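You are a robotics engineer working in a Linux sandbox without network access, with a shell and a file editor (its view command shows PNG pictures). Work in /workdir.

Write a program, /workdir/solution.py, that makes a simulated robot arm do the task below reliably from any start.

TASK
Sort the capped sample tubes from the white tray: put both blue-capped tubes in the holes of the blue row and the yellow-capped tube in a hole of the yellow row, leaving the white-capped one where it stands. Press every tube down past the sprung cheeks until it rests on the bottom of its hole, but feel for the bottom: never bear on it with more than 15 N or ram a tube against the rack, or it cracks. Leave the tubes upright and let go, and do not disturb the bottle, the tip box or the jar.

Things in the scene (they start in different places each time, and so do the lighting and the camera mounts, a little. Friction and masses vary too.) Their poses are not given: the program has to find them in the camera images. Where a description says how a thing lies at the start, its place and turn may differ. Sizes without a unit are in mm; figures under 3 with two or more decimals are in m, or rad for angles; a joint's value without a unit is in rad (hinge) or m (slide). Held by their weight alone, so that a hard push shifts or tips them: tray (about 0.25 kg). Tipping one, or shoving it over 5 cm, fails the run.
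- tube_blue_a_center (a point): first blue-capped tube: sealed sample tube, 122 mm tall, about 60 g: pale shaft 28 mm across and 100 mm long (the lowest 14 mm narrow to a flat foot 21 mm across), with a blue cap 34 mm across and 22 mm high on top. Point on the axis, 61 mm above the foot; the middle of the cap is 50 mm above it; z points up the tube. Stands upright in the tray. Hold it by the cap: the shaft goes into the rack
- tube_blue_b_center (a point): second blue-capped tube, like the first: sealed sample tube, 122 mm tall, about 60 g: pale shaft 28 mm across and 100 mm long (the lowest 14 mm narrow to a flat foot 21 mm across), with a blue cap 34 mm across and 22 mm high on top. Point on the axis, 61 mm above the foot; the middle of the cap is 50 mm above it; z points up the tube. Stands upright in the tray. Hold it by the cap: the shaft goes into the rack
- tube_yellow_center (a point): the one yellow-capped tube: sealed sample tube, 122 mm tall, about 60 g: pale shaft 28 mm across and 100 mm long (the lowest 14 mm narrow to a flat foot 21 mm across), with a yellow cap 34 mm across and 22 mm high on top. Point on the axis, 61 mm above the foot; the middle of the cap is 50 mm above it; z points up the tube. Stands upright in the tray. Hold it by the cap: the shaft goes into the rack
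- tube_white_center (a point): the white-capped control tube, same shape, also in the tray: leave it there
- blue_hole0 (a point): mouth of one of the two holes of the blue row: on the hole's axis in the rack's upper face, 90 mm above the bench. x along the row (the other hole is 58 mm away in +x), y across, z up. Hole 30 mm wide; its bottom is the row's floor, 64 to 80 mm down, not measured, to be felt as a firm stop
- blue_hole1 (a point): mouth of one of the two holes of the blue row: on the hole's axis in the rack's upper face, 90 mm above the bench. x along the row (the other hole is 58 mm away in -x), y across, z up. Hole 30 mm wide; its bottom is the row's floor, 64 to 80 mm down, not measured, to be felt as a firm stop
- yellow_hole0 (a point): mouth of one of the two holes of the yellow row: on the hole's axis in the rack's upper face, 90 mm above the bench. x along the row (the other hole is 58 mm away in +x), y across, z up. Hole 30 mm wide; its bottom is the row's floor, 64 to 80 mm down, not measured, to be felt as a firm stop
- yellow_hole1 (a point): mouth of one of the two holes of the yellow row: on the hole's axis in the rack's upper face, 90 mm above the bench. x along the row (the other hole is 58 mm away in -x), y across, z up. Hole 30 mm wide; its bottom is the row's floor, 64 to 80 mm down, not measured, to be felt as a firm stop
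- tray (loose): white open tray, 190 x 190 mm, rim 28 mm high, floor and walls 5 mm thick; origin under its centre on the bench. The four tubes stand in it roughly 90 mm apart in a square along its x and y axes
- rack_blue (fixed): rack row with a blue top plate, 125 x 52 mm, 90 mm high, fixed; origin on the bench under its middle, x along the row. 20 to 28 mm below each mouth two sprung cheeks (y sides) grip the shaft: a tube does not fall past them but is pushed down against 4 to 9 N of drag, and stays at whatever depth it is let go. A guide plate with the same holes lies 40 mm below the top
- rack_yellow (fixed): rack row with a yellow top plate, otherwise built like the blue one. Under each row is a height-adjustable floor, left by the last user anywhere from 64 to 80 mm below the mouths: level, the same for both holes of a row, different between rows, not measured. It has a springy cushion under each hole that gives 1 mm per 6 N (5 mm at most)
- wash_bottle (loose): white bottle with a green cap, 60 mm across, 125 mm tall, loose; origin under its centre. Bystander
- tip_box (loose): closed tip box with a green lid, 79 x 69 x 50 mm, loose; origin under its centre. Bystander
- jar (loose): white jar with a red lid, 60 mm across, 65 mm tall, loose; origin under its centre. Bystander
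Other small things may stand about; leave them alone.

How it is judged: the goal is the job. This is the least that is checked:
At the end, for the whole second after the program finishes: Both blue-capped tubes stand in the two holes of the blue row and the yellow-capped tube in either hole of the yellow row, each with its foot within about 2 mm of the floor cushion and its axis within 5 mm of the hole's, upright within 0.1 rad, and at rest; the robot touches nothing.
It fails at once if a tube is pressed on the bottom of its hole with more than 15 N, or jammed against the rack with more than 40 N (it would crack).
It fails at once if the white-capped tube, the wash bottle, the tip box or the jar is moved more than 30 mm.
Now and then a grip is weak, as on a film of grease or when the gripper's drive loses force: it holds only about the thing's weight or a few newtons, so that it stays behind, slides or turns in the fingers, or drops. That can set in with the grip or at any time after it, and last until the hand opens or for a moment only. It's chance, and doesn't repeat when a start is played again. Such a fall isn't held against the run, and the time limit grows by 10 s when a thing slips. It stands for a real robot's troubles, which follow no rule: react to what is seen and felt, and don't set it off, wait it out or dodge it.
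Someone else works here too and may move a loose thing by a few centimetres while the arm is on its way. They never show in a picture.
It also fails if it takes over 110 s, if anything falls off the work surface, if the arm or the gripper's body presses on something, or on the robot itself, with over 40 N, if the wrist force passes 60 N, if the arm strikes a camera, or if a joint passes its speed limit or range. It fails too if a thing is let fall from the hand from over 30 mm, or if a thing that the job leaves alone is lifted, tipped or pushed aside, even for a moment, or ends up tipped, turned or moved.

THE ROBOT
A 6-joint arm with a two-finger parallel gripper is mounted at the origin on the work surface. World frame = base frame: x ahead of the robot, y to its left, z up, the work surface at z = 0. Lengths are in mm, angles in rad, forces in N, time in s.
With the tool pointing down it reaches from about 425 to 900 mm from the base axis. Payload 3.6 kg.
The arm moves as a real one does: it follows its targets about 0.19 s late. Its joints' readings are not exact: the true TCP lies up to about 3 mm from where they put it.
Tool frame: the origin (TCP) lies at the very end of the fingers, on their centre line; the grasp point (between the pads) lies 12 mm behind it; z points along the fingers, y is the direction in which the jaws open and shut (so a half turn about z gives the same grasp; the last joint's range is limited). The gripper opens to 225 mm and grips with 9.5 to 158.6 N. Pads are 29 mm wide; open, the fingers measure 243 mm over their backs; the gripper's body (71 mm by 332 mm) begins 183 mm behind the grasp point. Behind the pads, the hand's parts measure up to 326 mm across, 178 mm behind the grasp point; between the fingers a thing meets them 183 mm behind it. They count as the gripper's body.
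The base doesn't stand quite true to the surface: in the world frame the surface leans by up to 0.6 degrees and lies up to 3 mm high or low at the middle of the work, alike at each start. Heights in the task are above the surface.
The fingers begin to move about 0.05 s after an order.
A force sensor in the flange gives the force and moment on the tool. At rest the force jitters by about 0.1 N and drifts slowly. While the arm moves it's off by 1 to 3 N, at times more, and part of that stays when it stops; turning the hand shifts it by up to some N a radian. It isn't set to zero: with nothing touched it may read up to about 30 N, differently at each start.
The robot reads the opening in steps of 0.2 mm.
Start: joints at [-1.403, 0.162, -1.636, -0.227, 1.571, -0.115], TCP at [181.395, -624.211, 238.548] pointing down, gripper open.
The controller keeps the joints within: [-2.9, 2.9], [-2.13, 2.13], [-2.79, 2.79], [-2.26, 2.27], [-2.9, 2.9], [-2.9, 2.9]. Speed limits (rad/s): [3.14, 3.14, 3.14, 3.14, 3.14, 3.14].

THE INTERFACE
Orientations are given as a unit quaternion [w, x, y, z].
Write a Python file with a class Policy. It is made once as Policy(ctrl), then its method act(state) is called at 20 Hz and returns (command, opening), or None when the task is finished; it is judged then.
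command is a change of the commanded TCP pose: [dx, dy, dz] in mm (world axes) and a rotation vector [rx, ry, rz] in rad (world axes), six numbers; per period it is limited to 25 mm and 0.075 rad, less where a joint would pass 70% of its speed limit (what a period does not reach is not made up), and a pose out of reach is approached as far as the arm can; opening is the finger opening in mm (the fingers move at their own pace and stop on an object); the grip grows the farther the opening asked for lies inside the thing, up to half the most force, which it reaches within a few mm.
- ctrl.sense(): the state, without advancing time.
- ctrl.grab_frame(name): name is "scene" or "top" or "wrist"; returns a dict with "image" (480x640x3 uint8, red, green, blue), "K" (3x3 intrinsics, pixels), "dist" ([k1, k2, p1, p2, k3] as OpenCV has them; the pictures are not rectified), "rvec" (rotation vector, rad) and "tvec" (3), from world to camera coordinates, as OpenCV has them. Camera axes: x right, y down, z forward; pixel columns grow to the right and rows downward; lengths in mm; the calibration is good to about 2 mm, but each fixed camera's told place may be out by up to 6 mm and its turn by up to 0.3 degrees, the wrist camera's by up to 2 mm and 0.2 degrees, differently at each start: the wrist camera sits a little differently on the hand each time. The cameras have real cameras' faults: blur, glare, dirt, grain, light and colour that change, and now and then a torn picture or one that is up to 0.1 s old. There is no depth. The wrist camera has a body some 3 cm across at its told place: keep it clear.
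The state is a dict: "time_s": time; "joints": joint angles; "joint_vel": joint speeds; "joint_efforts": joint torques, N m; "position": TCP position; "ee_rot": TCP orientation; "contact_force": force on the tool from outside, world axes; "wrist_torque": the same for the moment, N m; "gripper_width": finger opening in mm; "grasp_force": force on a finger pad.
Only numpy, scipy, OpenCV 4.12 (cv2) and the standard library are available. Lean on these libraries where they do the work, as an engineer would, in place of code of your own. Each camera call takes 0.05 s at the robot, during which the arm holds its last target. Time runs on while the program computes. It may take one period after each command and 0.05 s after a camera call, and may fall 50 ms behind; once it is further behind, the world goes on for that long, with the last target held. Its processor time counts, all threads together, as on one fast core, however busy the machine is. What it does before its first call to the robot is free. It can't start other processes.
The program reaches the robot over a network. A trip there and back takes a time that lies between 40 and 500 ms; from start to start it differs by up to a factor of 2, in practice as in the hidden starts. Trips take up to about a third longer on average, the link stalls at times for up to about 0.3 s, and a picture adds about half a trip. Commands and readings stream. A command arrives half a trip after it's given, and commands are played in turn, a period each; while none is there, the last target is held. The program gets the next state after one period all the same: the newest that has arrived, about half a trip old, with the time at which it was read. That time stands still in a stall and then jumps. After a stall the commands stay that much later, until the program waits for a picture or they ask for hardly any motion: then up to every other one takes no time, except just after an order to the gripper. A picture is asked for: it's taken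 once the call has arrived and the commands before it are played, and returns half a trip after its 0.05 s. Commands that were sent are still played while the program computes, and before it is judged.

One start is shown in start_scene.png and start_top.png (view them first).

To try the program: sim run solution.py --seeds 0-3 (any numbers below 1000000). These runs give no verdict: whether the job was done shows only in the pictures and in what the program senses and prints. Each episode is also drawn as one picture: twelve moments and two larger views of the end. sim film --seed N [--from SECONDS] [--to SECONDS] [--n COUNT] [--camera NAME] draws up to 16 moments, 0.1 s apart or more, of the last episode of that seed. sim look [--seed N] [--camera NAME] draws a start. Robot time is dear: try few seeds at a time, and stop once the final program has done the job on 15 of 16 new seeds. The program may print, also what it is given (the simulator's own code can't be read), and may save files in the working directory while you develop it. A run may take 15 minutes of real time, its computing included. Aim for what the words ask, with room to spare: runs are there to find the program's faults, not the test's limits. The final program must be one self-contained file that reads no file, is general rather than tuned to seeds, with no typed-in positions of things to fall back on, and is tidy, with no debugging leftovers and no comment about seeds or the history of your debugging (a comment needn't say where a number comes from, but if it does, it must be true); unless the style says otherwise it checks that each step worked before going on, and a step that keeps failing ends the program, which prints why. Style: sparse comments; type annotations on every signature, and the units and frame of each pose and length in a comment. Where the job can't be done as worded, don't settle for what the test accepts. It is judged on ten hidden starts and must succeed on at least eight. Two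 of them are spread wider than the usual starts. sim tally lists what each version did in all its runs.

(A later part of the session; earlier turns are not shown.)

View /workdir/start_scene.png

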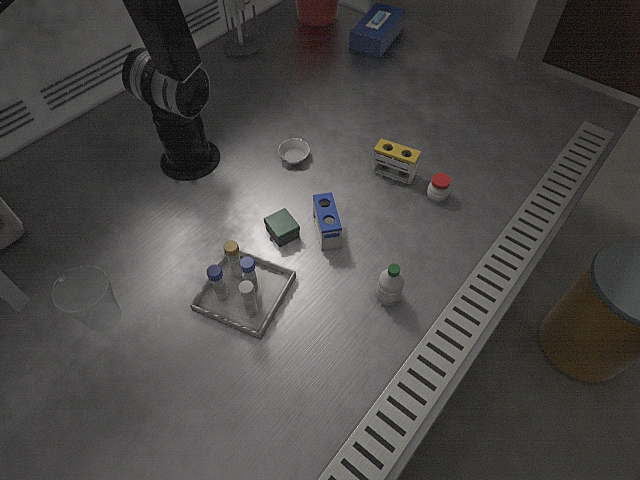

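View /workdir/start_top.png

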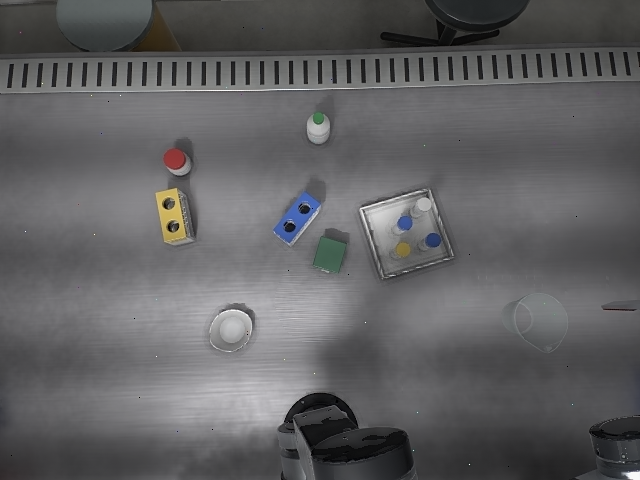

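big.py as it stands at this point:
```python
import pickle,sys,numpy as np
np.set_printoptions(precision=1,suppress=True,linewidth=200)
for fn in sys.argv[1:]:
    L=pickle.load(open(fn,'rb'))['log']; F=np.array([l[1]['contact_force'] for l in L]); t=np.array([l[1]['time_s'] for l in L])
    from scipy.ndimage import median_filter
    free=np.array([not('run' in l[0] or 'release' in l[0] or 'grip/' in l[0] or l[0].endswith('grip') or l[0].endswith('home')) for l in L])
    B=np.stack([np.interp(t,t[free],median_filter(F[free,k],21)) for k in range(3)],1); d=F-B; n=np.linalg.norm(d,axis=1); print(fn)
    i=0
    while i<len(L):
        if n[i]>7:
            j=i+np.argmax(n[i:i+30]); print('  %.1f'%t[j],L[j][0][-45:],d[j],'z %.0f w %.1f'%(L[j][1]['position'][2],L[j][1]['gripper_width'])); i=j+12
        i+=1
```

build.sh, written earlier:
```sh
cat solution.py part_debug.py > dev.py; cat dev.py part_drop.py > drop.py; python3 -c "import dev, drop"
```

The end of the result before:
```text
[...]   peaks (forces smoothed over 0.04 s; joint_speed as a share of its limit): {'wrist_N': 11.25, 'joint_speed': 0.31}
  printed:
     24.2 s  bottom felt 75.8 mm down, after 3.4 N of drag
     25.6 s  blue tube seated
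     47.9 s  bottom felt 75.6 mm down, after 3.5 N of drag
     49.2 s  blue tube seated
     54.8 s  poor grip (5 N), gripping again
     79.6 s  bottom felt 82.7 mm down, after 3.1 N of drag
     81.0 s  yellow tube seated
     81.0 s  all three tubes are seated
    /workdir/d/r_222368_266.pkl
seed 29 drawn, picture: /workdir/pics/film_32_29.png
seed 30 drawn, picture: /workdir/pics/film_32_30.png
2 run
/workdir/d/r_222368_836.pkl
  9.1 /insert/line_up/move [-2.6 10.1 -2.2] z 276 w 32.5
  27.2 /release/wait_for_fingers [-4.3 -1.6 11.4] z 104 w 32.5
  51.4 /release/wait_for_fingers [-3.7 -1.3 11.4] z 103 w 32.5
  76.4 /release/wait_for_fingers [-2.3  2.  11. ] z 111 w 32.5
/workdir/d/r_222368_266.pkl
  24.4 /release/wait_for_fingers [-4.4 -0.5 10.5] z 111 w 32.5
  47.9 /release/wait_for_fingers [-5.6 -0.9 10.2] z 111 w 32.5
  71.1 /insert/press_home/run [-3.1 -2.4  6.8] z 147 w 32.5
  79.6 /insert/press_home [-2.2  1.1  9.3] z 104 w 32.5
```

```bash
cd /workdir && sim run drop.py --seeds 24 | tee o.txt; sim run hole.py --seeds 31 | tee -a o.txt; python3 big.py $(grep -o '/workdir/d/r_.*pkl' o.txt)
```

```text
seed 24: stopped at 110.01 s: out of time (110.01 s, 0.39 s of it while the program computed)
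  peaks (forces smoothed over 0.04 s; joint_speed as a share of its limit): {'wrist_N': 16.15, 'joint_speed': 0.43}
  printed:
     25.4 s  bottom felt 77.7 mm down, after 3.2 N of drag
     26.7 s  blue tube seated
     32.2 s  poor grip (4 N), gripping again
    TEST DROP tube 1 at 39.8 [620.02  76.96 210.94]
     40.6 s  the blue tube slipped out of the hand
     44.1 s  standing up a fallen blue tube
     95.8 s  bottom felt 77.6 mm down, after 2.5 N of drag
     97.3 s  blue tube seated
seed 24 drawn, picture: /workdir/pics/film_33_24.png
1 run
seed 31: ran (95.2 s, 0.24 s of it while the program computed)
  peaks (forces smoothed over 0.04 s; joint_speed as a share of its limit): {'wrist_N': 12.25, 'joint_speed': 0.33}
  printed:
     24.8 s  bottom felt 79.5 mm down, after 3.3 N of drag
     26.1 s  blue tube seated
     31.9 s  poor grip (21 N), gripping again
     39.1 s  the tube has slid 4 mm in the fingers
    TEST DROP in hole 43.275
     43.6 s  the blue tube slipped out of the hand
     66.4 s  bottom felt 91.8 mm down, after 6.7 N of drag
     67.7 s  blue tube seated
     92.4 s  bottom felt 73.5 mm down, after 2.7 N of drag
     93.7 s  yellow tube seated
     93.7 s  all three tubes are seated
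    /workdir/d/r_222596_1209.pkl
seed 31 drawn, picture: /workdir/pics/film_34_31.png
1 run
/workdir/d/r_222596_1209.pkl
  9.3 /insert/line_up/look [ 0.8 -7.1  0.9] z 273 w 32.5
  25.0 /release/wait_for_fingers [-0.8 -0.5  9.6] z 107 w 32.5
  51.8 /press_dropped/press_home/press_home/run [-3.9 -1.4  7.2] z 127 w 32.2
  53.5 /press_dropped/press_home/press_home/run [-2.3 -0.6  7.5] z 126 w 32.2
  55.6 /press_dropped/press_home/press_home/run [-2.3 -1.   8.3] z 122 w 32.2
  56.5 /press_dropped/press_home/press_home/run [-2.3 -0.5  8.5] z 121 w 32.2
  57.7 /press_dropped/press_home/press_home/run [-2.2  0.1  8.4] z 119 w 32.2
  58.3 /press_dropped/press_home/press_home/run [-1.9 -0.2  8.1] z 118 w 32.2
  60.7 /press_dropped/press_home/press_home/run [-1.  -1.6  7.3] z 113 w 32.2
  61.3 /press_dropped/press_home/press_home/run [-1.2 -1.4  7.3] z 112 w 32.2
  63.5 /press_dropped/press_home/press_home/run [-1.6 -1.1  7.4] z 108 w 32.2
  65.2 /press_dropped/press_home/press_home/run [-4.1 -1.5 11.5] z 105 w 32.2
  66.4 /press_dropped/press_home/press_home [-1.8 -0.5 11.9] z 105 w 32.2
  85.8 /insert/press_home/press_home/run [-0.1 -6.9  3.8] z 154 w 32.5
  92.6 /release/wait_for_fingers [-2.8  1.5 10.2] z 115 w 32.5
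```

```bash
cd /workdir && sed -n '/^class Arm/,/^class Held/p' solution.py; sed -n '/    def insert/,/standing a fallen tube up/p' solution.py; python3 -m pyflakes solution.py 2>/dev/null; python3 - <<'E'
import ast,re
s=open('solution.py').read(); t=ast.parse(s)
for n in ast.walk(t):
    if isinstance(n,ast.FunctionDef):
        if n.returns is None or any(a.annotation is None and a.arg!='self' for a in n.args.args): print('unannotated',n.name)
names=set(re.findall(r'\b[A-Z][A-Z_]{2,}\b',s))|{n.name for n in ast.walk(t) if isinstance(n,(ast.FunctionDef,ast.ClassDef))}
print([n for n in names if len(re.findall(r'\b'+n+r'\b',s))<2])
E
```

```text
class Arm:
    """Motion and sensing; each generator yields one command a period."""

    def __init__(self, ctrl: Any) -> None:
        self.ctrl = ctrl
        self.state = ctrl.sense()
        self.target = self.measured()
        self.opening = float(self.state["gripper_width"])  # mm
        view = View(ctrl.grab_frame("wrist"))
        self.camera_centre = self.target.to_tool(view.centre)  # tool frame [mm]
        self.camera_turn = view.rotation * self.target.rotation  # tool to camera

    def measured(self) -> Pose:
        return Pose(np.array(self.state["position"], float),
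                    Rotation.from_quat(self.state["ee_rot"], scalar_first=True))

    def pose_in(self, view: View) -> Pose:
        """Where the tool was when a wrist picture was taken."""
        rotation = view.rotation.inv() * self.camera_turn
        return Pose(view.centre - rotation.apply(self.camera_centre), rotation)

    def holds(self) -> bool:
        return HELD_WIDTHS[0] < self.state["gripper_width"] < HELD_WIDTHS[1]

    def holds_firmly(self) -> bool:
        return self.holds() and self.state["grasp_force"] > FIRM_GRIP

    def step(self, shift: Array, turn: Array = np.zeros(3)) -> Steps:
        """Shift [mm] and turn [rad] the target, world axes."""
        self.target = Pose(self.target.position + shift, Rotation.from_rotvec(turn) * self.target.rotation)
        yield np.r_[shift, turn], self.opening

    def wait(self, periods: int) -> Steps:
        for _ in range(periods):
            yield from self.step(np.zeros(3))

    def wait_for_fingers(self, narrowest: float, widest: float) -> Steps:
        """Wait until the opening lies between two widths [mm]."""
        for _ in range(60):
            yield from self.wait(1)
            if narrowest < self.state["gripper_width"] < widest:
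                return
        raise Failure("the fingers do not follow their order")

    def move(self, position: Array, rotation: Optional[Rotation] = None, pace: float = 1.0,
             go_on: Callable[[], bool] = lambda: True) -> Steps:
        """Move the TCP straight to a world position [mm]; returns False if go_on cut the move short."""
        goal = Pose(position, self.target.rotation if rotation is None else rotation)
        shift = position - self.target.position
        turn = (goal.rotation * self.target.rotation.inv()).as_rotvec()
        twist = goal.twist() - self.target.twist()
        if abs(twist + bearing(position) - bearing(self.target.position) - turn[2]) > np.pi:
            turn -= 2 * np.pi * unit(turn)
        brisk = max(np.linalg.norm(shift) / MAX_SPEED, max(np.linalg.norm(turn), abs(twist)) / MAX_TURN_SPEED,
                    np.linalg.norm(turn[:2]) / MAX_TILT_SPEED) / pace  # s it would take at full speed
        duration = brisk + RAMP_TIME if brisk > RAMP_TIME else 2 * np.sqrt(brisk * RAMP_TIME)
        speeds = tukey(int(duration / PERIOD) + 3, 2 * RAMP_TIME / max(duration, 2 * RAMP_TIME))[1:-1]
        for part in speeds / speeds.sum():
            if not go_on():
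                return False
            yield from self.step(part * shift, part * turn)
        return True

    def move_to_height(self, height: float, pace: float = 1.0) -> Steps:
        """Move the TCP straight up or down to a world height [mm]."""
        yield from self.move(at_height(self.target.position, height), pace=pace)

    def lift(self, height: float) -> Steps:
        """Raise a held tube to a world height [mm]; returns False if it is lost."""
        # The wrist is held back at first: it comes unstuck before the shoulder and would press the tube down.
        start, yaw = self.target, bearing(self.target.position)
        lag = Rotation.from_rotvec(WRIST_LAG * heading(yaw - np.pi / 2))
        lever = WRIST_REACH * heading(yaw) - WRIST_DROP * UP
        eased = start.position + 5 * UP + lag.apply(lever) - lever
        return ((yield from self.move(eased, lag * start.rotation, pace=0.6, go_on=self.holds))
                and (yield from self.move(at_height(start.position, height), start.rotation, go_on=self.holds)))

    def look(self, camera: str = "wrist", settle: int = 8) -> Steps:
        """Let the arm come to rest for some periods and return a View."""
        yield from self.wait(settle)
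        view = View(self.ctrl.grab_frame(camera))
        self.state = self.ctrl.sense()
        return view

    def grip(self) -> Steps:
        """Close the fingers; returns a View of what they hold."""
        yield from self.wait(5)
        self.opening = GRIP_WIDTH
        return (yield from self.look(settle=9))

    def release(self) -> Steps:
        self.opening = OPEN_WIDTH
        yield from self.wait_for_fingers(HELD_WIDTHS[1] + 2, np.inf)

    def come_to_rest(self) -> Steps:
        """Wait for the arm to reach its target; returns the force reading there, world axes [N]."""
        readings = []
        for _ in range(30):
            yield from self.wait(1)
            if np.linalg.norm(self.state["position"] - self.target.position) < 1.8:
                readings.append(self.state["contact_force"])
            if len(readings) == 5:
                return np.mean(readings, axis=0)
        self.target = self.measured()
        return np.array(self.state["contact_force"])

    def feel_down(self, height: float) -> Steps:
        """Lower the TCP gently to a world height [mm]; returns True if it touches something first."""
        zero = yield from self.come_to_rest()
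        push = 0.0
        for _ in range(int(12 / PERIOD)):
            level = self.state["position"][2]
            push = 0.35 * push + 0.65 * (self.state["contact_force"][2] - zero[2])
            if push > TOUCH_FORCE:
                yield from self.step((level - self.target.position[2]) * UP)
                return True
            if self.target.position[2] < height + 0.2:
                break
            room = self.target.position[2] - max(height, level - TOUCH_LEAD)
            yield from self.step(-np.clip(0.5 * room, 0, 0.6) * UP)
        return False


# ---------------------------------------------------------------- pressing a tube home

# Depths of the foot below the mouth [mm]
RIM_ZONE = 3.5  # either side of the mouth, where the foot could meet the plate
CHEEK_DEPTH = 31.0  # where the shaft starts to part the cheeks
GUIDE_DEPTH = 58.0  # where the whole taper is through the guide plate
FREE_DEPTH = 59.5  # safely above the highest floor
FLOOR_MARGIN = 7.5  # how far above a floor felt in the other hole the feeling starts
# How far the command may run ahead of the last reading [mm], which bounds the force however late the link is
FREE_LEAD, RIM_LEAD, FEEL_LEAD = 9.0, 2.4, 2.1
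CREEP, FEEL_STRIDE, FREE_STRIDE = 0.015, 0.2, 1.1  # mm a period
CUSHION_STIFFNESS = 6.0  # N/mm
FIRM_STOP, STOP_ABOVE_DRAG = 9.2, 4.5  # N; the bottom must exceed both the most drag and the drag felt
RIM_FORCE, JAM_FORCE = 5.0, 20.0  # N
LOWEST_FINGERTIPS = RACK_HEIGHT + 7.0  # world z [mm]


@dataclass
class Press:
    """One tube's way down its hole."""

    arm: Arm
    mouth_level: float  # world z [mm] of the TCP with the foot level with the mouth
    zero: Array  # force reading without contact, world axes [N]
    free_depth: float = FREE_DEPTH  # mm
    past_cheeks: bool = False
    slack: float = 0.0  # mm by which the foot may be higher than reckoned, because the cap slid
    askew: bool = False  # gripped afresh above the guide plate, the tube may lean and wedge in it
    held_from: float = CHEEK_DEPTH  # depth [mm] from which the present grip has had to push
    drag: float = 0.0  # N
    trace: list[tuple[float, float]] = field(default_factory=list)  # TCP z [mm], upward force [N]

    def depth(self, height: float) -> float:
        """Depth of the foot [mm] with the TCP at a world height [mm]."""
        return self.mouth_level - height

    def note(self, height: float, force: Array) -> None:
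        """Follow the drag, and correct the depth if the cheeks come early because the tube has slid down."""
        if not self.trace or height < self.trace[-1][0] - 0.2:
            self.trace.append((height, force[2]))
        behind = [f for z, f in self.trace if 1.5 < z - height < 6.0]
        if len(behind) >= 3:
            self.drag = float(np.median(behind))
        if not self.past_cheeks and self.drag > 2.0 and force[2] - 0.3 * np.hypot(*force[:2]) > 1.5:
            onset = next((z for z, f in self.trace if z - height < 8.0 and f > 2.0), height)
            self.mouth_level = max(self.mouth_level, onset + CHEEK_DEPTH)
            self.past_cheeks = True

    def goal(self, depth: float, push: float) -> float:
        """Deepest command [mm] that is safe after feeling push [N] at depth [mm]."""
        if depth < RIM_ZONE:
            return min(depth + FREE_LEAD, max(depth, -RIM_ZONE) + RIM_LEAD)
        cushion_top = depth - max(push - self.drag, 0.0) / CUSHION_STIFFNESS
        return min(depth + FREE_LEAD, max(cushion_top, self.free_depth) + FEEL_LEAD)

    def outcome(self, height: float, force: Array) -> Optional[str]:
        depth, push = self.depth(height), force[2]
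        if not self.arm.holds():
            return "lost"
        if not self.arm.holds_firmly() and depth > CHEEK_DEPTH:
            return "slipping"
        if self.askew and depth - self.slack < GUIDE_DEPTH and push > FIRM_STOP:
            return "wedged"
        if depth > FREE_DEPTH and push > max(FIRM_STOP, self.drag + STOP_ABOVE_DRAG):
            return "bottom"
        if np.linalg.norm(force) > JAM_FORCE or (depth < RIM_ZONE + 2 and push > RIM_FORCE):
            return "blocked"
        return "slid through" if height < LOWEST_FINGERTIPS else None

    def grip_afresh(self, outcome: str) -> Steps:
        """Let go, which also lets the tube straighten, and grip it again."""
        arm = self.arm
        yield from arm.release()
        if outcome == "slid through":
            self.slack = np.inf
            yield from arm.move_to_height(LOWEST_FINGERTIPS + 14, pace=0.3)
        else:
            last_firm = self.depth(self.trace[-1][0]) if self.trace else 0.0
            self.slack += self.depth(arm.target.position[2]) - max(last_firm, self.held_from)
        self.held_from = self.depth(arm.target.position[2])
        self.askew = outcome != "wedged"
        yield from arm.grip()

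    def run(self) -> Steps:
        """Push, giving way to side forces, until there is an outcome, and return it."""
        arm = self.arm
        self.trace.clear()
        force, stride = np.zeros(3), 0.0
        for _ in range(int(30 / PERIOD)):
            height = arm.state["position"][2]
            force = 0.35 * force + 0.65 * (arm.state["contact_force"] - self.zero)
            if arm.holds_firmly():
                self.note(height, force)
            outcome = self.outcome(height, force)
            if outcome is not None:
                return outcome
            depth, commanded = self.depth(height), self.depth(arm.target.position[2])
            most = FEEL_STRIDE if commanded > self.free_depth + FEEL_LEAD else min(stride + 0.2, FREE_STRIDE)
            stride = float(np.clip(0.5 * (self.goal(depth, force[2]) - commanded), CREEP, most))
            side = np.hypot(*force[:2])
            give = np.clip(0.015 * (side - 1.0), 0.0, 0.08) if depth > 0 else 0.0  # mm
            yield from arm.step(np.r_[give * force[:2] / max(side, 1.0), -stride])
        return "blocked"


# ---------------------------------------------------------------- the job

# World heights of the TCP [mm]
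VIEW_HEIGHT, TRAVEL_HEIGHT, CLEAR_HEIGHT, HOVER_HEIGHT = 300.0, 272.0, 180.0, 146.0
LYING_GRIP_HEIGHT, LEANING_GRIP_HEIGHT = 6.0, 10.0
GRIP_DEPTH = 26.0  # fingertips below the cap's top [mm]
APPROACH_GAP = 24.0  # foot above the mouth while it is lined up [mm]; a tube that slides farther is out of the hand
LEAN = 0.61  # rad; the hand leans so far to grip a lying tube, and the rest of a right angle to stand it up
LYING_PITCH = 0.035  # rad by which a lying tube dips towards its foot
TRIES = 5


@dataclass
class Held:
    def insert(self, rack: Rack, side: int, held: Held) -> Steps:
        """Carry the tube to its hole and press it home; returns False if it is lost on the way."""
        arm = self.arm
        for _ in range(TRIES):
            outcome = yield from self.line_up(rack, side, held)
            if outcome == "ready":
                zero = yield from arm.come_to_rest()
                level = arm.target.position[2] - (arm.target.to_world(held.foot)[2] - RACK_HEIGHT)
                press = Press(arm, level, zero, max(FREE_DEPTH, rack.floor - FLOOR_MARGIN))
                outcome = yield from self.press_home(rack, press)
                if outcome == "blocked":
                    yield from arm.move_to_height(level + 10, pace=0.08)
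            if outcome in ("bottom", "lost"):
                return outcome == "bottom"
            self.report(f"the tube is {outcome}, lining it up again")
        raise Failure(f"the {rack.colour} tube will not go down its hole")

    def line_up(self, rack: Rack, side: int, held: Held) -> Steps:
        """Bring the tube upright just above its hole, by sight; returns "ready", "unsteady" or "lost"."""
        arm = self.arm
        # A little short of the hole, the cap is seen against the bench and not against the plate of its own colour.
        short = at_height(rack.mouth(side) - 15 * heading(rack.yaw), TRAVEL_HEIGHT)
        if not ((yield from arm.lift(TRAVEL_HEIGHT))
                and (yield from arm.move(short, pointing_down(rack.yaw), go_on=arm.holds))):
            return "lost"
        view = yield from arm.look(settle=9)
        if not arm.holds():
            return "lost"
        width = arm.state["gripper_width"]
        self.measure_slide(view, rack, held)
        self.measure_rack(view, rack, held)
        # A little beyond the hole, the shaft hides it and its tip is seen against solid plate.
        beyond = 16 * heading(rack.yaw)
        for attempt in range(TRIES):
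            yield from self.hold_above(rack.mouth(side) + beyond, rack.yaw, held)
            view = yield from arm.look()
            if abs(arm.state["gripper_width"] - width) > 0.3:
                return "unsteady" if arm.holds() else "lost"
            pose = arm.pose_in(view)
            self.measure_rack(view, rack, held)
            foot, share = fit_foot(view, rack.colour, pose.to_world(held.top), pose.to_world(held.foot))
            if share > 0.5:
                held.foot = pose.to_tool(foot)
            if (share > 0.5 or attempt > 0) and apart(pose.to_world(held.foot), rack.mouth(side) + beyond) < 4.0:
                yield from self.hold_above(rack.mouth(side), rack.yaw, held)
                return "ready"
        return "unsteady"

    def measure_slide(self, view: View, rack: Rack, held: Held) -> None:
        pose = self.arm.pose_in(view)
        top, share = fit_cap(view, rack.colour, pose.to_world(held.top), pose.rotation.apply(np.eye(3)[1:]), 12.0)
        slide = pose.to_tool(top)[2] - held.top[2]  # towards the fingertips [mm]
        if share > 0.4 and slide > 3.0:
            self.report(f"the tube has slid {slide:.0f} mm in the fingers")
            held.top, held.foot = held.top + [0, 0, slide], held.foot + [0, 0, slide]

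    def measure_rack(self, view: View, rack: Rack, held: Optional[Held]) -> None:
        """Refine the pose of a rack while it is still empty."""
        if rack.empty:
            last_row = OPEN_ROWS
            if held is not None:
                last_row = view.project(self.arm.pose_in(view).to_world(held.foot + [SHAFT_RADIUS, 0, 0]))[1] - 3
            pose, share = fit_rack(view, rack, last_row)
            if share > 0.55:
                rack.pose = pose

    def hold_above(self, point: Array, yaw: float, held: Held) -> Steps:
        """Hold the tube upright with its foot just above a world point [mm], the hand at yaw [rad]."""
        down = pointing_down(yaw)
        rotation = Rotation.align_vectors([UP], [down.apply(unit(held.top - held.foot))])[0] * down
        yield from self.arm.move(point + APPROACH_GAP * UP - rotation.apply(held.foot), rotation, pace=0.7)

    def press_home(self, rack: Rack, press: Press) -> Steps:
        """Press to the bottom, gripping afresh where need be; returns "bottom", "blocked" or "lost"."""
        arm = self.arm
        for _ in range(TRIES + 2):
            outcome = yield from press.run()
            felt = arm.state["position"][2]
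            if outcome == "bottom":
                self.report(f"bottom felt {press.depth(felt):.1f} mm down, after {press.drag:.1f} N of drag")
                rack.empty, rack.floor = False, press.depth(felt) - press.slack
            if outcome in ("bottom", "blocked", "lost"):
                yield from arm.step((felt - arm.target.position[2]) * UP)
                return outcome
            self.report(f"{outcome} {press.depth(felt):.0f} mm down, gripping again")
            yield from press.grip_afresh(outcome)
        raise Failure("the cap keeps sliding in the fingers")

    def press_dropped(self, rack: Rack, side: int) -> Steps:
        """Press home a tube that has dropped into its hole; returns False if there is none."""
        arm = self.arm
        yield from arm.release()
        yield from arm.move_to_height(TRAVEL_HEIGHT)
        yield from arm.move(at_height(rack.mouth(side), TRAVEL_HEIGHT), pointing_down(rack.yaw))
        if not hole_is_filled((yield from arm.look()), rack, side):
            return False
        deepest = CHEEK_DEPTH + 19  # how far a fall may drive it into the cheeks [mm]
        height = RACK_HEIGHT - deepest + TUBE_LENGTH - 0.6 * GRIP_DEPTH  # world z [mm]
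        jaws = arm.target.rotation.apply([0, self.jaw_centre, 0])
        yield from arm.move(at_height(rack.mouth(side) - jaws, height), pace=0.4)
        zero = yield from arm.come_to_rest()
        yield from arm.grip()
        press = Press(arm, height + deepest, zero, past_cheeks=True, slack=deepest - CHEEK_DEPTH, askew=True,
                      held_from=deepest)
        outcome = yield from self.press_home(rack, press)
        if outcome == "blocked":
            raise Failure(f"the dropped {rack.colour} tube will not go down its hole")
        return outcome == "bottom"

    # ------------------------------------------------------------ standing a fallen tube up
['act', 'CC_STAT_AREA', 'TM_CCOEFF_NORMED', 'Policy', 'MORPH_ELLIPSE', 'MORPH_OPEN', 'INTER_LINEAR']
```

```bash
cd /workdir && python3 - <<'E'
s=open('solution.py').read()
def rep(a,b):
    global s
    assert s.count(a)==1,(s.count(a),a)
    s=s.replace(a,b)
rep('''            self.mouth_level = max(self.mouth_level, onset + CHEEK_DEPTH)
''','''            early = max(CHEEK_DEPTH - self.depth(onset), 0.0)  # mm
            self.mouth_level += early
            self.slack += early
''')
rep("# mm by which the foot may be higher than reckoned, because the cap slid","# mm by which the foot may be higher than reckoned")
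rep("# gripped afresh above the guide plate, the tube may lean and wedge in it","# gripped afresh in the hole, the tube may lean and wedge in the guide plate")
rep('''        """Wait for the arm to reach its target; returns the force reading there, world axes [N]."""''',
'''        """Wait until the arm is at its target, or else stay where it is; returns the force there, world axes [N]."""''')
rep('''    def outcome(self, height: float, force: Array) -> Optional[str]:
''','''    def outcome(self, height: float, force: Array) -> Optional[str]:
        """Why to stop pushing with the TCP at a world height [mm] under a force, world axes [N], if at all."""
''')
rep('''    def measure_slide(self, view: View, rack: Rack, held: Held) -> None:
''','''    def measure_slide(self, view: View, rack: Rack, held: Held) -> None:
        """Allow for a tube that has slid down in the fingers."""
''')
open('solution.py','w').write(s)
E
awk 'length>120{print FILENAME": "FNR}' solution.py; sh build.sh; sim run solution.py --seeds 32-35
```

```text
seed 32: ran (80.83 s, 0.15 s of it while the program computed)
  peaks (forces smoothed over 0.04 s; joint_speed as a share of its limit): {'wrist_N': 11.61, 'joint_speed': 0.34}
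  printed:
     29.0 s  bottom felt 83.1 mm down, after 3.7 N of drag
     30.4 s  blue tube seated
     53.7 s  bottom felt 83.4 mm down, after 3.7 N of drag
     55.2 s  blue tube seated
     77.9 s  bottom felt 67.6 mm down, after 3.7 N of drag
     79.3 s  yellow tube seated
     79.3 s  all three tubes are seated
seed 33: ran (85.05 s, 0.16 s of it while the program computed)
  peaks (forces smoothed over 0.04 s; joint_speed as a share of its limit): {'wrist_N': 9.97, 'joint_speed': 0.31}
  printed:
     25.6 s  bottom felt 77.9 mm down, after 2.5 N of drag
     27.0 s  blue tube seated
     32.3 s  poor grip (14 N), gripping again
     35.7 s  poor grip (24 N), gripping again
     57.6 s  bottom felt 78.4 mm down, after 2.1 N of drag
     59.0 s  blue tube seated
     82.2 s  bottom felt 71.4 mm down, after 2.6 N of drag
     83.6 s  yellow tube seated
     83.6 s  all three tubes are seated
seed 34: ran (81.45 s, 0.16 s of it while the program computed)
  peaks (forces smoothed over 0.04 s; joint_speed as a share of its limit): {'wrist_N': 11.7, 'joint_speed': 0.35}
  printed:
     26.6 s  bottom felt 74.8 mm down, after 2.8 N of drag
     28.0 s  blue tube seated
     51.8 s  bottom felt 75.3 mm down, after 2.7 N of drag
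     53.2 s  blue tube seated
     78.5 s  bottom felt 74.3 mm down, after 2.6 N of drag
     79.9 s  yellow tube seated
     79.9 s  all three tubes are seated
seed 35: ran (77.54 s, 0.15 s of it while the program computed)
  peaks (forces smoothed over 0.04 s; joint_speed as a share of its limit): {'wrist_N': 10.08, 'joint_speed': 0.33}
  printed:
     25.3 s  bottom felt 71.7 mm down, after 1.6 N of drag
     26.7 s  blue tube seated
     49.5 s  bottom felt 71.6 mm down, after 2.7 N of drag
     51.0 s  blue tube seated
     74.6 s  bottom felt 69.8 mm down, after 2.6 N of drag
     76.0 s  yellow tube seated
     76.0 s  all three tubes are seated
seed 32 drawn, picture: /workdir/pics/film_38_32.png
seed 33 drawn, picture: /workdir/pics/film_38_33.png
seed 34 drawn, picture: /workdir/pics/film_38_34.png
seed 35 drawn, picture: /workdir/pics/film_38_35.png
4 run
```

View /workdir/pics/film_38_32.png

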